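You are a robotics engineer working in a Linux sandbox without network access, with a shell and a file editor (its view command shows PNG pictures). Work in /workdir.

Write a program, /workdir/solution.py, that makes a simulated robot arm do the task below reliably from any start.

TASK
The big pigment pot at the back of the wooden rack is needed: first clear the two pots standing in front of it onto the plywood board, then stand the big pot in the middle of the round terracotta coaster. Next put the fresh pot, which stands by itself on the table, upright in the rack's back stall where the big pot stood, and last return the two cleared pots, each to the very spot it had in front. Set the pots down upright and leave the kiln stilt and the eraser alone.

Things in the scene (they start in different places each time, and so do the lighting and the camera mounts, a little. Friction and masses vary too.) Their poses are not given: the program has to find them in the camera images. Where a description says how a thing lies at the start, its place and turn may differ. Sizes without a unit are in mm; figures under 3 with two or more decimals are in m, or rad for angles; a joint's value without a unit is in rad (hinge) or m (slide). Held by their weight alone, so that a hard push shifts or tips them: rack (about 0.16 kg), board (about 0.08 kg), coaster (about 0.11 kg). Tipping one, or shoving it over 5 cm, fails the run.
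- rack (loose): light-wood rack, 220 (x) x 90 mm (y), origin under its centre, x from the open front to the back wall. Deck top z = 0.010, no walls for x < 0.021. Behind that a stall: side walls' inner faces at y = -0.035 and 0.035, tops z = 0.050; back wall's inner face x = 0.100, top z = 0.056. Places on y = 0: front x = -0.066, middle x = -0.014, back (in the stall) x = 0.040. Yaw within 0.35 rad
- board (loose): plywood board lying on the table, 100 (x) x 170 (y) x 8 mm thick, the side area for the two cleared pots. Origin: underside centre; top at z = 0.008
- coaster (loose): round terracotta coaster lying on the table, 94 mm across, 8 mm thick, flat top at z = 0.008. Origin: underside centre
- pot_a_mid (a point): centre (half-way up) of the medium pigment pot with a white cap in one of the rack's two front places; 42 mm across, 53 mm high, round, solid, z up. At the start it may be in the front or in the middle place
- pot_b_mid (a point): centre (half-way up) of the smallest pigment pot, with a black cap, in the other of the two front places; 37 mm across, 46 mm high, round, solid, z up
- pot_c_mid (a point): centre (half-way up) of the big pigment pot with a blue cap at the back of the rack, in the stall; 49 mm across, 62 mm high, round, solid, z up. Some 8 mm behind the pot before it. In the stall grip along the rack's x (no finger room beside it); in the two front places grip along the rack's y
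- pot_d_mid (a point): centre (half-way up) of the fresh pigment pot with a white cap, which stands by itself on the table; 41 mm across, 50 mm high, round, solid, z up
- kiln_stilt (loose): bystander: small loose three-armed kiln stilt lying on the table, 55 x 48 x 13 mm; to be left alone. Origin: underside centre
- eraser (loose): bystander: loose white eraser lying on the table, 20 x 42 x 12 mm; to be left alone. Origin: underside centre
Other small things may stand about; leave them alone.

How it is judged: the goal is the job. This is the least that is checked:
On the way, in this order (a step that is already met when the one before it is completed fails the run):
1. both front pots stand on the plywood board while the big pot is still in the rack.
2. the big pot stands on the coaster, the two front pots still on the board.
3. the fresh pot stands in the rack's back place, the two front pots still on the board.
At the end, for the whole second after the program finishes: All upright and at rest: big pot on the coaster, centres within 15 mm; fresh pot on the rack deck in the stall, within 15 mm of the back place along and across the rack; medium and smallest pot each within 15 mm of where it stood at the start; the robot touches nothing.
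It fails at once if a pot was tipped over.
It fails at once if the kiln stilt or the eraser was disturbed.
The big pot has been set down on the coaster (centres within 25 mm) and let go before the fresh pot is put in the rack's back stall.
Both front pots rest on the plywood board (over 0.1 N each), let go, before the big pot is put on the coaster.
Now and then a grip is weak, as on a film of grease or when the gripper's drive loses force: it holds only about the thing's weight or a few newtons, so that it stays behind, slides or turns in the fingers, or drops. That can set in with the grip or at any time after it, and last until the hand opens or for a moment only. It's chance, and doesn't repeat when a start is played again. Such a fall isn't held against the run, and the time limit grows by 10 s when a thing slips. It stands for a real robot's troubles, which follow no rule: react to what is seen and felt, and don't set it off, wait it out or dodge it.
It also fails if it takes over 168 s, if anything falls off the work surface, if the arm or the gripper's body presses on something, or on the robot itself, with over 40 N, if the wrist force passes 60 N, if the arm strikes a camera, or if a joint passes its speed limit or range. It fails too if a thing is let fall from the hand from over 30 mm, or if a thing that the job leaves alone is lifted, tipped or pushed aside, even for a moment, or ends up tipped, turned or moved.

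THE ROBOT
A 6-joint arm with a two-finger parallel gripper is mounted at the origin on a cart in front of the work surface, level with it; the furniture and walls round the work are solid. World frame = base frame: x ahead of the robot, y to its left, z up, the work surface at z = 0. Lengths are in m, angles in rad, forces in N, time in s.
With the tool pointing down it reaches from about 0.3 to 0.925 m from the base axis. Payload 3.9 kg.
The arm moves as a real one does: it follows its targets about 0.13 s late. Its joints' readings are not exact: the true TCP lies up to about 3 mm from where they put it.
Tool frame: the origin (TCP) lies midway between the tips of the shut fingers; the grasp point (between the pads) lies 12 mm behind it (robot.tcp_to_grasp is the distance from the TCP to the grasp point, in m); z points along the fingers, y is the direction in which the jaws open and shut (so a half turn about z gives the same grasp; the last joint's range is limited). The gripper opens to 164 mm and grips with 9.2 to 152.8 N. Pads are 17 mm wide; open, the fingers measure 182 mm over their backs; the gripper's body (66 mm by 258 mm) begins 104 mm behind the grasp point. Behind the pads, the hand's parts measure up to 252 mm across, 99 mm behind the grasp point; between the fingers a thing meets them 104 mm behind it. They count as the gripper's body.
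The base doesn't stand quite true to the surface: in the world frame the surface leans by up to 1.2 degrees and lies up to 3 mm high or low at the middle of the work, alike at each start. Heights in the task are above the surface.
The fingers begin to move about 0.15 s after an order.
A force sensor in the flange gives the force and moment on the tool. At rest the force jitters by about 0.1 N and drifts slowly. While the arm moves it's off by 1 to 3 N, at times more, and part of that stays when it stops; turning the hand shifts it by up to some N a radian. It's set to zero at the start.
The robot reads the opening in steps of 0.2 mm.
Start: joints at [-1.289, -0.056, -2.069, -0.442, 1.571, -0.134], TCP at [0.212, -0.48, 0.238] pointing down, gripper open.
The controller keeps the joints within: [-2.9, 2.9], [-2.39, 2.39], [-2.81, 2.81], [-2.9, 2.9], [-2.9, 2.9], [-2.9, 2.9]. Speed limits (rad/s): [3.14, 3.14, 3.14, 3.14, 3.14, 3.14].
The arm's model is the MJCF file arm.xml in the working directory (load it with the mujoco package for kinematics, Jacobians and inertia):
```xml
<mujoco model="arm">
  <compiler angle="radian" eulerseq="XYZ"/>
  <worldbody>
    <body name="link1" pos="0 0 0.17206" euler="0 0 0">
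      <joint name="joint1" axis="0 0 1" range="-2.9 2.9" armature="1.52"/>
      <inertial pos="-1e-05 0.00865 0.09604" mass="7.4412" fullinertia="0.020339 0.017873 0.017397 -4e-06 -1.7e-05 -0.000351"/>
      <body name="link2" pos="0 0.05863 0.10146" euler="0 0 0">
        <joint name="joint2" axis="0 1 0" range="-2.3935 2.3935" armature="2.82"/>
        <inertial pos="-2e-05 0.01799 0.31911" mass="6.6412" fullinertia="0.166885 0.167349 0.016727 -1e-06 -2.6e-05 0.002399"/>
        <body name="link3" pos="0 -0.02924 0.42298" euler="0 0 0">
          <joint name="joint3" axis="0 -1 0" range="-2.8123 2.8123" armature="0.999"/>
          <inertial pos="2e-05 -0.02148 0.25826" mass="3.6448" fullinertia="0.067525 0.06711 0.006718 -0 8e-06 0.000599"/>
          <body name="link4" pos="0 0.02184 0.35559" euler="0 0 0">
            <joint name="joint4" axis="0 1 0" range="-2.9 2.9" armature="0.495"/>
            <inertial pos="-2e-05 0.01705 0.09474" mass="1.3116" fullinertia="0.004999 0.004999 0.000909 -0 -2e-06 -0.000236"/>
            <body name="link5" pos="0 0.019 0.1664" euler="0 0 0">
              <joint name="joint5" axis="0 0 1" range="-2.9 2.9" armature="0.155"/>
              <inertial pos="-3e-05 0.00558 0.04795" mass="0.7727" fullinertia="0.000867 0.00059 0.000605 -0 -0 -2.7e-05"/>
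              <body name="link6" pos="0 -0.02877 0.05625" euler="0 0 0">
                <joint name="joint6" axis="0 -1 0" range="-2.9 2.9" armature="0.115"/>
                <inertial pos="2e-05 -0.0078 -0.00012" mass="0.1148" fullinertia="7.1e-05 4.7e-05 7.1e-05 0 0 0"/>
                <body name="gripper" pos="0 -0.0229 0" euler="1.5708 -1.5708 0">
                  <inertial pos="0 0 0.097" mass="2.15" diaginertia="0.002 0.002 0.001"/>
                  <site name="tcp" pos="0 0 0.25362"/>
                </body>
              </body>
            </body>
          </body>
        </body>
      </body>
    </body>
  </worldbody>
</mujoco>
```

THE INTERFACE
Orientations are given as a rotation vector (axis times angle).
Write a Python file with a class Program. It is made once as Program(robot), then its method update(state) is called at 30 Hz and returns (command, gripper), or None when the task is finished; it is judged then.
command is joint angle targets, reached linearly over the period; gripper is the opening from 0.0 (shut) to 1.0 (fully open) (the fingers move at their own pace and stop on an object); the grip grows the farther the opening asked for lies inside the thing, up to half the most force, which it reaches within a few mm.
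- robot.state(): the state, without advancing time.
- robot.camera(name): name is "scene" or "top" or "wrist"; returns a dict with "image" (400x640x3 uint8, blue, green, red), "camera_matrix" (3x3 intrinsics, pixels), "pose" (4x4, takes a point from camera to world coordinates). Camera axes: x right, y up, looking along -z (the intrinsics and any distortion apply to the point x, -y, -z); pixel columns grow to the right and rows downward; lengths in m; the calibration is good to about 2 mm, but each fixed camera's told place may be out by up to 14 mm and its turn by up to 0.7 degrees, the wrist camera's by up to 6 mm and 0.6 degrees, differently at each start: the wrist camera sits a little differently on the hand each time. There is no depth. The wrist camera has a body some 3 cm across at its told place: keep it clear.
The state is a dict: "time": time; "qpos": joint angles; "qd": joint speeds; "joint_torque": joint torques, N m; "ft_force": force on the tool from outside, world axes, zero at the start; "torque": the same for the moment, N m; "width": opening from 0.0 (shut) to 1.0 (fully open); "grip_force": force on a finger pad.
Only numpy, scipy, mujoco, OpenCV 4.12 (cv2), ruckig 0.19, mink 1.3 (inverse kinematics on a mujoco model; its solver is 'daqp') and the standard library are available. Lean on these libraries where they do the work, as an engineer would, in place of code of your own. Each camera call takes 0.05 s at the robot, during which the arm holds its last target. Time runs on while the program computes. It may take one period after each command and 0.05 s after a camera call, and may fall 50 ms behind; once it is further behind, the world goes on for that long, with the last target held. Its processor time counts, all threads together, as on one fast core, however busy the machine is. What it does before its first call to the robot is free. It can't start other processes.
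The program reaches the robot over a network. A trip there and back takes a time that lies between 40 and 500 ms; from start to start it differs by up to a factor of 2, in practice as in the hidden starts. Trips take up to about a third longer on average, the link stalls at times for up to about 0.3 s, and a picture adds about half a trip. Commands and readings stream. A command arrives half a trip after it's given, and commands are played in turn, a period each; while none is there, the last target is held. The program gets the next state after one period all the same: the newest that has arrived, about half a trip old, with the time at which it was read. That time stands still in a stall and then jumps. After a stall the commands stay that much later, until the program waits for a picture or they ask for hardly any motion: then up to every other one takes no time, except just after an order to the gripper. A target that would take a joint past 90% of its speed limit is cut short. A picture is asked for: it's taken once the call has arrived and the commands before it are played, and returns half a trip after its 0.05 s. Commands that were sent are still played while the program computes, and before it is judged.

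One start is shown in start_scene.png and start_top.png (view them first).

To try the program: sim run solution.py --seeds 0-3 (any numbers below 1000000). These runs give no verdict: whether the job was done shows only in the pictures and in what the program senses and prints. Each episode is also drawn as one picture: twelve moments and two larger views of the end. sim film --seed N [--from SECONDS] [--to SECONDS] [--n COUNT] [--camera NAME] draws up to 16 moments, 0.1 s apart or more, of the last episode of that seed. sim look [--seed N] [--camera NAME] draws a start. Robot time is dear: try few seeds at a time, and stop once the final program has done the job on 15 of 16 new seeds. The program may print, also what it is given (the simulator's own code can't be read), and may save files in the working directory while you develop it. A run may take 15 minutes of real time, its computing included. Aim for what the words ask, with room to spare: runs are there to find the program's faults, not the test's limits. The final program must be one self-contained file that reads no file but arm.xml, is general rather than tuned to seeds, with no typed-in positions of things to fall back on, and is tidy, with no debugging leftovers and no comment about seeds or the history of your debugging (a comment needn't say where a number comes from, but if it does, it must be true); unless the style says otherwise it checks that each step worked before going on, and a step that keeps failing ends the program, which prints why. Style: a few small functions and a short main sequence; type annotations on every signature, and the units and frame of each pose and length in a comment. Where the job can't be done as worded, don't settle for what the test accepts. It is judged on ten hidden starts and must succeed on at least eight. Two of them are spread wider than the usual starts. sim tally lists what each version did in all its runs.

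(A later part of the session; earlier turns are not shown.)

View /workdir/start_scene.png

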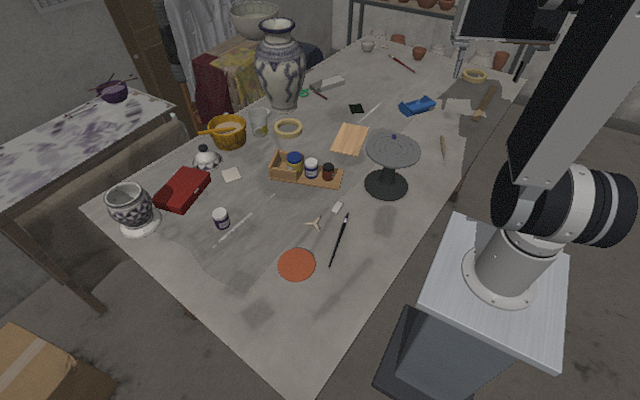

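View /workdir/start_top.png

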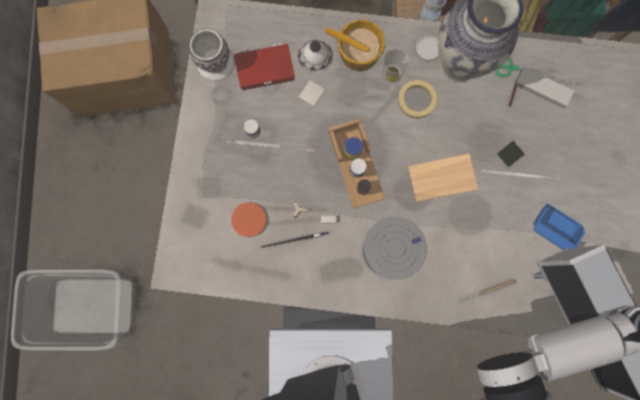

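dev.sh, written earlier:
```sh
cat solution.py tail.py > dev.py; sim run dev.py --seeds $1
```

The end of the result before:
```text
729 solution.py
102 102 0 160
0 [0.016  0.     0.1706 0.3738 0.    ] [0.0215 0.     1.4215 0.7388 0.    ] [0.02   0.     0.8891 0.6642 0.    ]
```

```bash
cd /workdir; md5sum solution.py; sim run solution.py --seeds 100-103; sim run solution.py --seeds 104-107
```

```text
338b8df6b5fc9a7771b50e04dedcbbbf  solution.py
seed 100: ran (105.07 s, 1.02 s of it while the program computed)
  peaks (forces smoothed over 0.04 s; joint_speed as a share of its limit): {'wrist_N': 19.18, 'joint_speed': 0.6}
  printed:
      29.1 s  The smallest pot stands 1.4 mm from its goal.
      43.8 s  The medium pot stands 1.6 mm from its goal.
      56.5 s  The big pot stands 0.9 mm from its goal.
      71.6 s  The fresh pot stands 1.4 mm from its goal.
      85.7 s  The medium pot stands 1.2 mm from its goal.
     100.4 s  The smallest pot stands 0.6 mm from its goal.
     103.6 s  Done: all four pots were seen standing in their places.
seed 101: ran (97.62 s, 0.88 s of it while the program computed)
  peaks (forces smoothed over 0.04 s; joint_speed as a share of its limit): {'wrist_N': 18.26, 'joint_speed': 0.61}
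  printed:
      26.8 s  The medium pot stands 0.6 mm from its goal.
      39.3 s  The smallest pot stands 0.6 mm from its goal.
      53.2 s  The big pot stands 0.8 mm from its goal.
      66.5 s  The fresh pot stands 1.1 mm from its goal.
      79.3 s  The smallest pot stands 0.8 mm from its goal.
      92.3 s  The medium pot stands 1.8 mm from its goal.
      96.2 s  Done: all four pots were seen standing in their places.
seed 102: ran (102.13 s, 0.87 s of it while the program computed)
  peaks (forces smoothed over 0.04 s; joint_speed as a share of its limit): {'wrist_N': 18.24, 'joint_speed': 0.63}
  printed:
      28.0 s  The smallest pot stands 1.1 mm from its goal.
      41.6 s  The medium pot stands 1.5 mm from its goal.
      55.0 s  The big pot stands 0.7 mm from its goal.
      69.5 s  The fresh pot stands 1.3 mm from its goal.
      83.6 s  The medium pot stands 1.5 mm from its goal.
      97.3 s  The smallest pot stands 1.1 mm from its goal.
     100.6 s  Done: all four pots were seen standing in their places.
seed 103: ran (110.52 s, 0.89 s of it while the program computed)
  peaks (forces smoothed over 0.04 s; joint_speed as a share of its limit): {'wrist_N': 17.75, 'joint_speed': 0.62}
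  printed:
      28.3 s  The medium pot stands 1.1 mm from its goal.
      43.1 s  The smallest pot stands 1.1 mm from its goal.
      56.3 s  The big pot stands 0.2 mm from its goal.
      61.9 s  The fresh pot wasn't gripped firmly.
      75.1 s  The fresh pot stands 0.7 mm from its goal.
      90.3 s  The smallest pot stands 1.2 mm from its goal.
     105.9 s  The medium pot stands 1.8 mm from its goal.
     109.1 s  Done: all four pots were seen standing in their places.
seed 100 drawn, picture: /workdir/pics/film_31_100.png
seed 101 drawn, picture: /workdir/pics/film_31_101.png
seed 102 drawn, picture: /workdir/pics/film_31_102.png
seed 103 drawn, picture: /workdir/pics/film_31_103.png
4 run
seed 104: ran (102.74 s, 0.82 s of it while the program computed)
  peaks (forces smoothed over 0.04 s; joint_speed as a share of its limit): {'wrist_N': 15.97, 'joint_speed': 0.62}
  printed:
      28.7 s  The smallest pot stands 1.0 mm from its goal.
      41.5 s  The medium pot stands 0.9 mm from its goal.
      55.1 s  The big pot stands 1.2 mm from its goal.
      70.5 s  The fresh pot stands 1.4 mm from its goal.
      83.9 s  The medium pot stands 1.6 mm from its goal.
      97.7 s  The smallest pot stands 0.8 mm from its goal.
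     101.2 s  Done: all four pots were seen standing in their places.
seed 105: ran (113.23 s, 0.78 s of it while the program computed)
  peaks (forces smoothed over 0.04 s; joint_speed as a share of its limit): {'wrist_N': 22.25, 'joint_speed': 0.58}
  printed:
      29.9 s  The medium pot stands 0.9 mm from its goal.
      44.9 s  The smallest pot stands 0.7 mm from its goal.
      59.7 s  The big pot stands 2.0 mm from its goal.
      75.6 s  The fresh pot stands 0.9 mm from its goal.
      91.8 s  The smallest pot stands 2.7 mm from its goal.
     108.4 s  The medium pot stands 3.2 mm from its goal.
     111.7 s  Done: all four pots were seen standing in their places.
seed 106: ran (102.1 s, 0.78 s of it while the program computed)
  peaks (forces smoothed over 0.04 s; joint_speed as a share of its limit): {'wrist_N': 18.15, 'joint_speed': 0.57}
  printed:
      28.0 s  The medium pot stands 1.2 mm from its goal.
      40.9 s  The smallest pot stands 1.2 mm from its goal.
      55.4 s  The big pot stands 1.3 mm from its goal.
      70.6 s  The fresh pot stands 2.0 mm from its goal.
      84.1 s  The smallest pot stands 1.2 mm from its goal.
      97.5 s  The medium pot stands 1.6 mm from its goal.
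     100.6 s  Done: all four pots were seen standing in their places.
seed 107: ran (117.53 s, 0.98 s of it while the program computed)
  peaks (forces smoothed over 0.04 s; joint_speed as a share of its limit): {'wrist_N': 14.62, 'joint_speed': 0.58}
  printed:
      29.5 s  The smallest pot stands 0.5 mm from its goal.
      44.2 s  The medium pot stands 0.6 mm from its goal.
      49.9 s  The big pot wasn't gripped firmly.
      53.9 s  The big pot wasn't gripped firmly.
      65.3 s  The big pot stands 0.4 mm from its goal.
      80.4 s  The fresh pot stands 0.8 mm from its goal.
      96.1 s  The medium pot stands 2.1 mm from its goal.
     112.7 s  The smallest pot stands 2.4 mm from its goal.
     116.0 s  Done: all four pots were seen standing in their places.
seed 104 drawn, picture: /workdir/pics/film_35_104.png
seed 105 drawn, picture: /workdir/pics/film_35_105.png
seed 106 drawn, picture: /workdir/pics/film_35_106.png
seed 107 drawn, picture: /workdir/pics/film_35_107.png
4 run
```

```bash
cd /workdir; sim run solution.py --seeds 108-111; sim run solution.py --seeds 112-115; sim tally
```

```text
seed 108: ran (109.69 s, 0.99 s of it while the program computed)
  peaks (forces smoothed over 0.04 s; joint_speed as a share of its limit): {'wrist_N': 15.28, 'joint_speed': 0.6}
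  printed:
      29.4 s  The smallest pot stands 1.1 mm from its goal.
      44.5 s  The medium pot stands 1.1 mm from its goal.
      59.2 s  The big pot stands 1.3 mm from its goal.
      73.8 s  The fresh pot stands 1.6 mm from its goal.
      89.2 s  The medium pot stands 1.4 mm from its goal.
     104.8 s  The smallest pot stands 1.1 mm from its goal.
     108.2 s  Done: all four pots were seen standing in their places.
seed 109: ran (106.81 s, 0.79 s of it while the program computed)
  peaks (forces smoothed over 0.04 s; joint_speed as a share of its limit): {'wrist_N': 19.74, 'joint_speed': 0.62}
  printed:
      28.5 s  The medium pot stands 1.5 mm from its goal.
      42.7 s  The smallest pot stands 1.4 mm from its goal.
      55.9 s  The big pot stands 1.0 mm from its goal.
      72.5 s  The fresh pot stands 2.3 mm from its goal.
      87.0 s  The smallest pot stands 1.8 mm from its goal.
     101.8 s  The medium pot stands 1.9 mm from its goal.
     105.3 s  Done: all four pots were seen standing in their places.
seed 110: ran (115.22 s, 1.11 s of it while the program computed)
  peaks (forces smoothed over 0.04 s; joint_speed as a share of its limit): {'wrist_N': 21.4, 'joint_speed': 0.63}
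  printed:
      29.6 s  The smallest pot stands 1.0 mm from its goal.
      44.5 s  The medium pot stands 1.1 mm from its goal.
      50.3 s  The big pot wasn't gripped firmly.
      63.4 s  The big pot stands 0.9 mm from its goal.
      78.4 s  The fresh pot stands 1.8 mm from its goal.
      94.3 s  The medium pot stands 1.6 mm from its goal.
     110.2 s  The smallest pot stands 1.7 mm from its goal.
     113.7 s  Done: all four pots were seen standing in their places.
seed 111: ran (102.37 s, 0.88 s of it while the program computed)
  peaks (forces smoothed over 0.04 s; joint_speed as a share of its limit): {'wrist_N': 16.82, 'joint_speed': 0.6}
  printed:
      28.8 s  The smallest pot stands 2.0 mm from its goal.
      41.9 s  The medium pot stands 1.7 mm from its goal.
      55.0 s  The big pot stands 0.3 mm from its goal.
      70.6 s  The fresh pot stands 1.5 mm from its goal.
      84.2 s  The medium pot stands 0.9 mm from its goal.
      97.8 s  The smallest pot stands 1.1 mm from its goal.
     100.8 s  Done: all four pots were seen standing in their places.
seed 108 drawn, picture: /workdir/pics/film_39_108.png
seed 109 drawn, picture: /workdir/pics/film_39_109.png
seed 110 drawn, picture: /workdir/pics/film_39_110.png
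seed 111 drawn, picture: /workdir/pics/film_39_111.png
4 run
seed 112: ran (101.64 s, 0.89 s of it while the program computed)
  peaks (forces smoothed over 0.04 s; joint_speed as a share of its limit): {'wrist_N': 20.33, 'joint_speed': 0.59}
  printed:
      28.5 s  The medium pot stands 1.0 mm from its goal.
      42.2 s  The smallest pot stands 1.4 mm from its goal.
      55.2 s  The big pot stands 1.4 mm from its goal.
      69.4 s  The fresh pot stands 1.4 mm from its goal.
      82.8 s  The smallest pot stands 1.0 mm from its goal.
      96.9 s  The medium pot stands 0.9 mm from its goal.
     100.2 s  Done: all four pots were seen standing in their places.
seed 113: ran (108.52 s, 0.91 s of it while the program computed)
  peaks (forces smoothed over 0.04 s; joint_speed as a share of its limit): {'wrist_N': 17.68, 'joint_speed': 0.65}
  printed:
      30.2 s  The smallest pot stands 1.6 mm from its goal.
      44.4 s  The medium pot stands 1.5 mm from its goal.
      59.3 s  The big pot stands 1.5 mm from its goal.
      74.3 s  The fresh pot stands 1.0 mm from its goal.
      88.3 s  The medium pot stands 1.0 mm from its goal.
     103.2 s  The smallest pot stands 1.2 mm from its goal.
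     107.0 s  Done: all four pots were seen standing in their places.
seed 114: ran (97.65 s, 0.72 s of it while the program computed)
  peaks (forces smoothed over 0.04 s; joint_speed as a share of its limit): {'wrist_N': 14.97, 'joint_speed': 0.66}
  printed:
      26.9 s  The medium pot stands 1.2 mm from its goal.
      40.0 s  The smallest pot stands 1.4 mm from its goal.
      53.3 s  The big pot stands 0.8 mm from its goal.
      67.5 s  The fresh pot stands 0.9 mm from its goal.
      80.1 s  The smallest pot stands 0.8 mm from its goal.
      92.9 s  The medium pot stands 0.9 mm from its goal.
      96.2 s  Done: all four pots were seen standing in their places.
seed 115: ran (107.29 s, 0.9 s of it while the program computed)
  peaks (forces smoothed over 0.04 s; joint_speed as a share of its limit): {'wrist_N': 17.04, 'joint_speed': 0.62}
  printed:
      28.3 s  The smallest pot stands 1.1 mm from its goal.
      41.7 s  The medium pot stands 0.9 mm from its goal.
      47.4 s  The big pot wasn't gripped firmly.
      60.1 s  The big pot stands 0.6 mm from its goal.
      73.5 s  The fresh pot stands 1.6 mm from its goal.
      87.5 s  The medium pot stands 1.3 mm from its goal.
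     102.1 s  The smallest pot stands 1.4 mm from its goal.
     105.8 s  Done: all four pots were seen standing in their places.
seed 112 drawn, picture: /workdir/pics/film_43_112.png
seed 113 drawn, picture: /workdir/pics/film_43_113.png
seed 114 drawn, picture: /workdir/pics/film_43_114.png
seed 115 drawn, picture: /workdir/pics/film_43_115.png
4 run
version 1, probe0.py: 1 runs, on seeds 0; peak wrist force 0 N, highest fall 0 mm, largest shift of a thing to be left alone 0 mm
version 2, probe1.py: 1 runs, on seeds 4; peak wrist force 4 N, highest fall 0 mm, largest shift of a thing to be left alone 0 mm
version 3, dev.py: 5 runs, on seeds 4,20-23; peak wrist force 18 N, highest fall 0 mm, largest shift of a thing to be left alone 501 mm
version 4, dev.py: 2 runs, on seeds 22-23; peak wrist force 24 N, highest fall 0 mm, largest shift of a thing to be left alone 2 mm
version 5, devi.py: 4 runs, on seeds 11-14; peak wrist force 152 N, highest fall 74 mm, largest shift of a thing to be left alone 391 mm
version 6, devi.py: 4 runs, on seeds 11-14; peak wrist force 23 N, highest fall 33 mm, largest shift of a thing to be left alone 431 mm
version 7, dev.py: 8 runs, on seeds 40-47; peak wrist force 21 N, highest fall 0 mm, largest shift of a thing to be left alone 2 mm
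version 8, devi.py: 2 runs, on seeds 21-22; peak wrist force 17 N, highest fall 38 mm, largest shift of a thing to be left alone 542 mm
version 9, solution.py as it stands: 16 runs, on seeds 100-115; peak wrist force 22 N, highest fall 0 mm, largest shift of a thing to be left alone 3 mm
```

```bash
cd /workdir; python -c "
import cv2,glob,numpy as np
o=[];d=[]
for s in range(100,116):
    im=cv2.imread(glob.glob(f'pics/film_*_{s}.png')[0])
    t=cv2.resize(im[690:1040,700:1150],None,fx=1,fy=1);cv2.putText(t,str(s),(5,340),0,.7,(0,0,255),2);o.append(t)
    a,b=im[20:225,20:220],im[470:675,920:1120];d.append(cv2.resize(cv2.convertScaleAbs(cv2.absdiff(a,b),alpha=3),None,fx=2,fy=2))
g=lambda o:np.vstack([np.hstack(o[i:i+4]) for i in range(0,16,4)])
cv2.imwrite('m.png',g(o));cv2.imwrite('m2.png',g(d))"; md5sum solution.py; python - <<'E'
import ast
t=ast.parse(open('/workdir/solution.py').read())
print([f.name for f in ast.walk(t) if isinstance(f,ast.FunctionDef) and (f.returns is None or any(a.annotation is None and a.arg not in('self','cls') for a in f.args.args))])
E
```

View /workdir/m.png

View /workdir/m2.png

```text
338b8df6b5fc9a7771b50e04dedcbbbf  solution.py
[]
```

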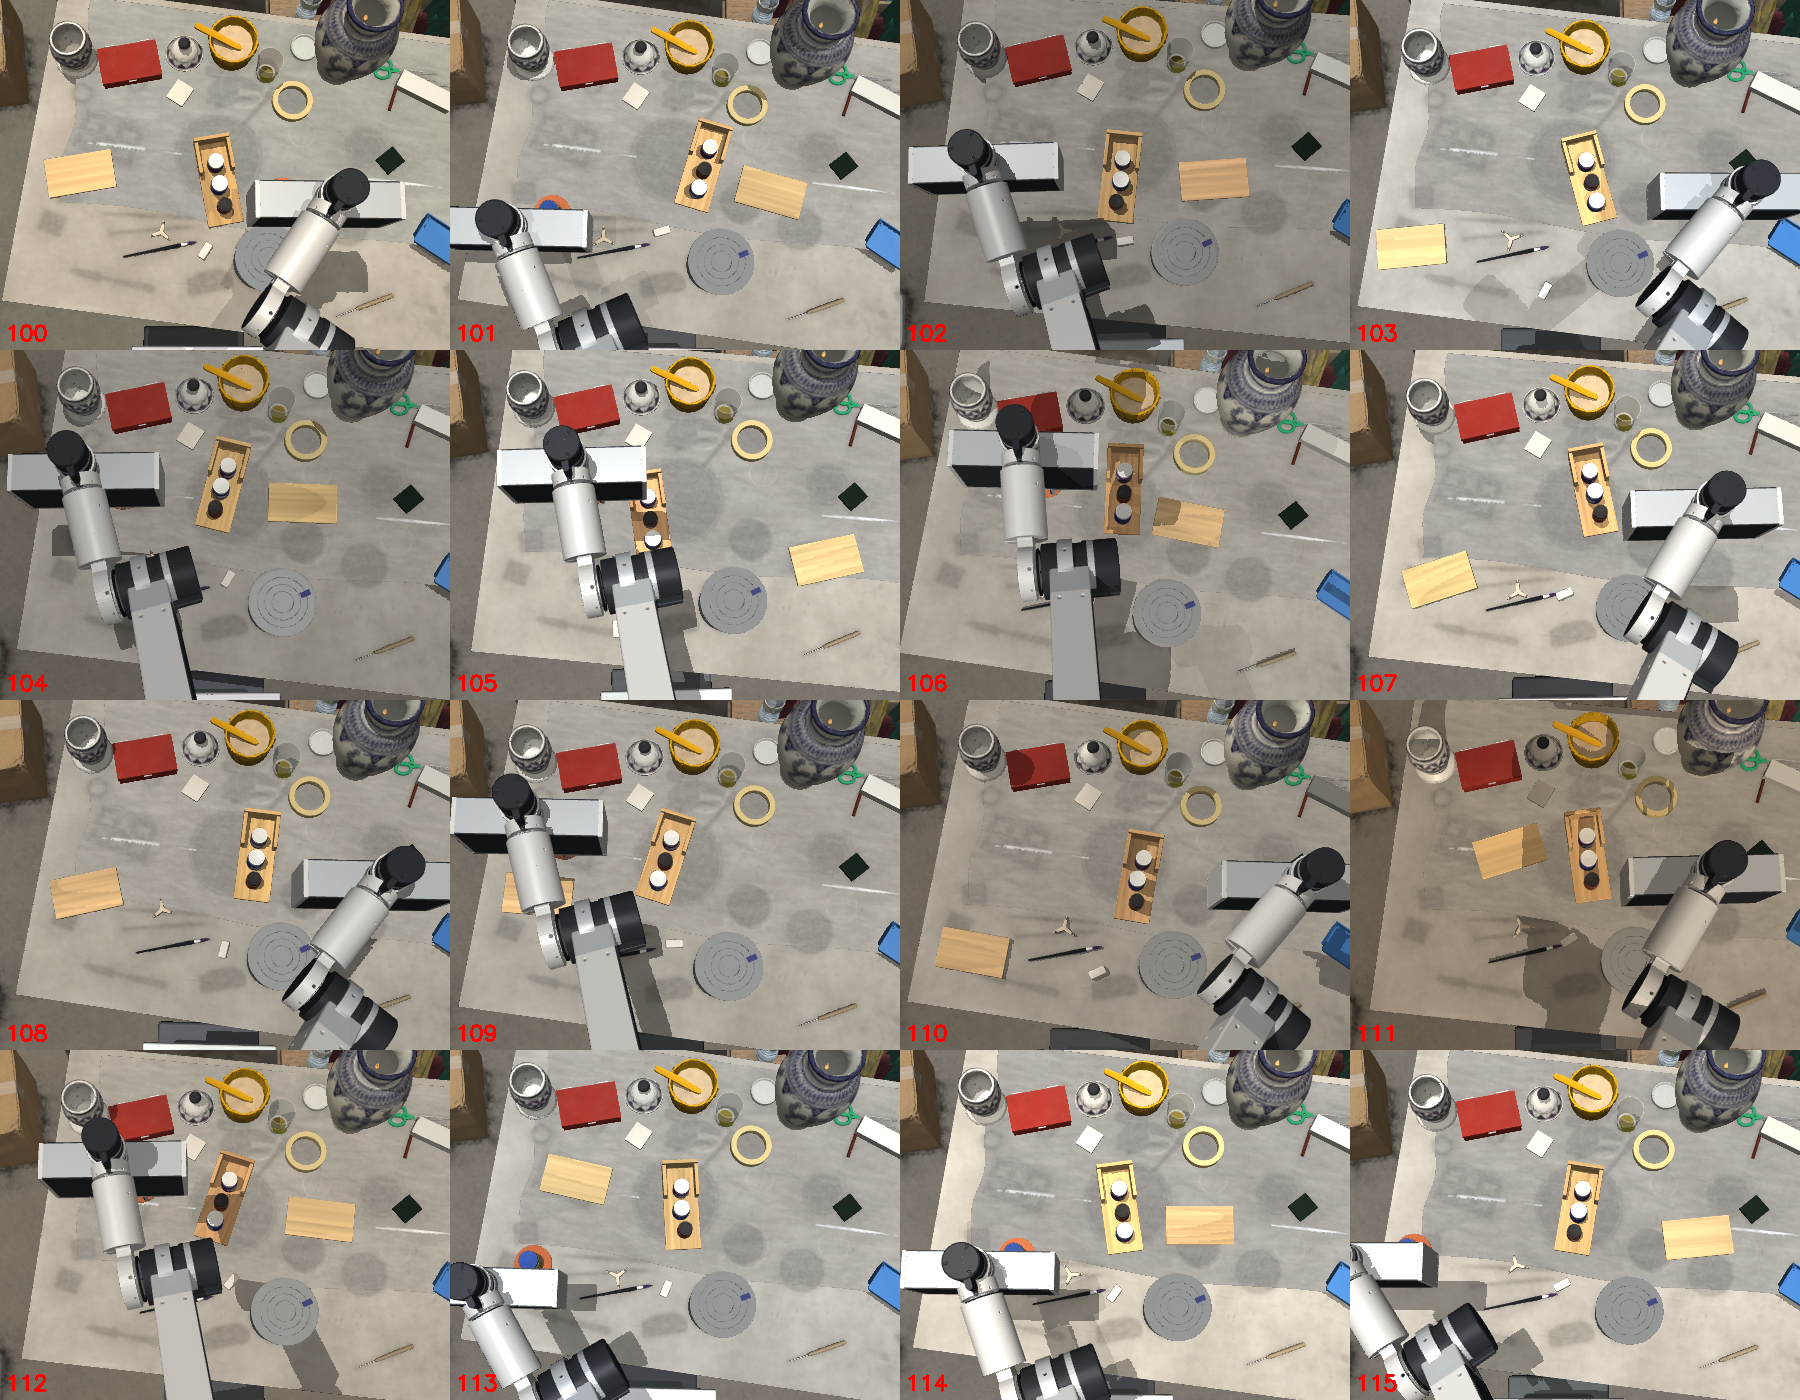

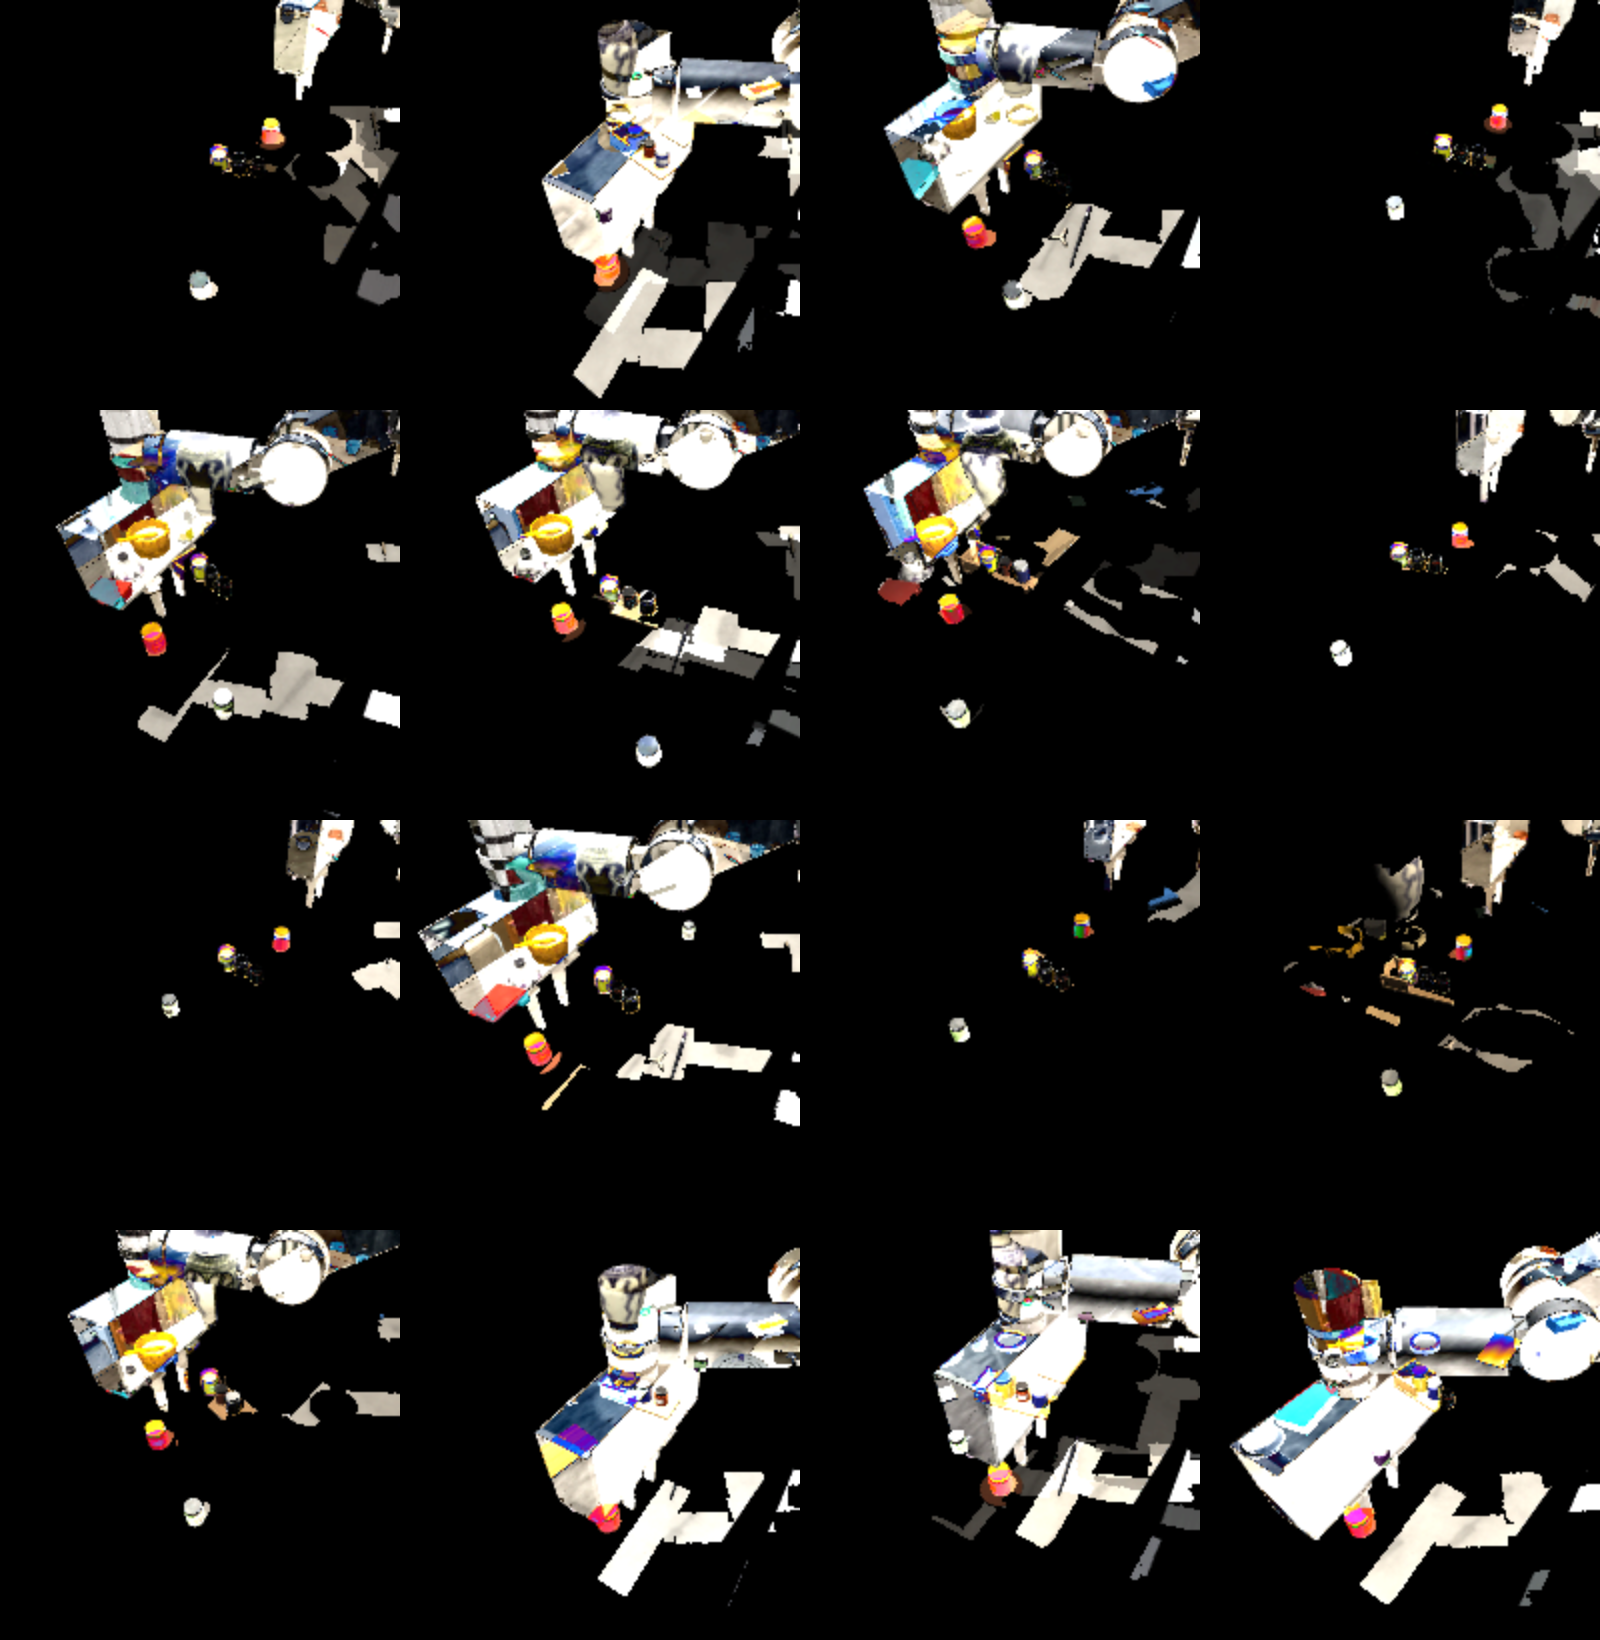

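```bash
cd /workdir; python -c "
import cv2,glob,numpy as np
o=[cv2.imread(glob.glob(f'pics/film_*_{s}.png')[0])[730:930,215:415] for s in range(100,116)]
cv2.imwrite('pics/coasters.png',np.vstack([np.hstack(o[i:i+8]) for i in (0,8)]))"; mkdir -p dev; mv probe?.py t?.py u.py vis.py tail.py inject.py dev.py devi.py dev.sh show.py tr.py touch.py drop.py m.png m2.png top.png scene.png tops data dev/; rm -rf __pycache__; ls
```

View /workdir/pics/coasters.png

```text
arm.xml
dev
pics
solution.py
start_scene.png
start_top.png
mv: cannot stat 'tr.py': No such file or directory
```

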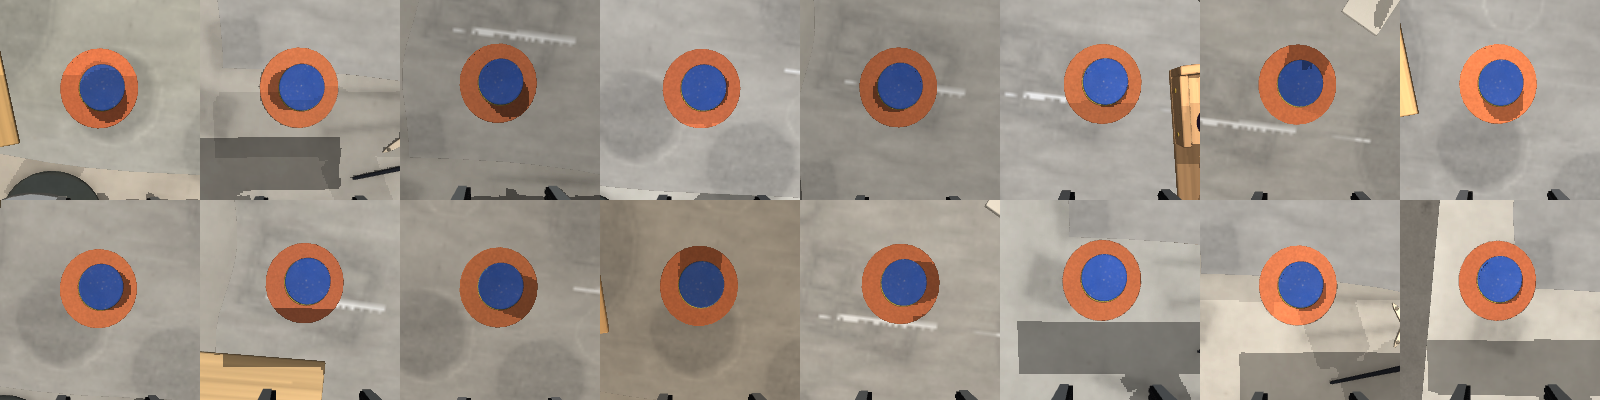

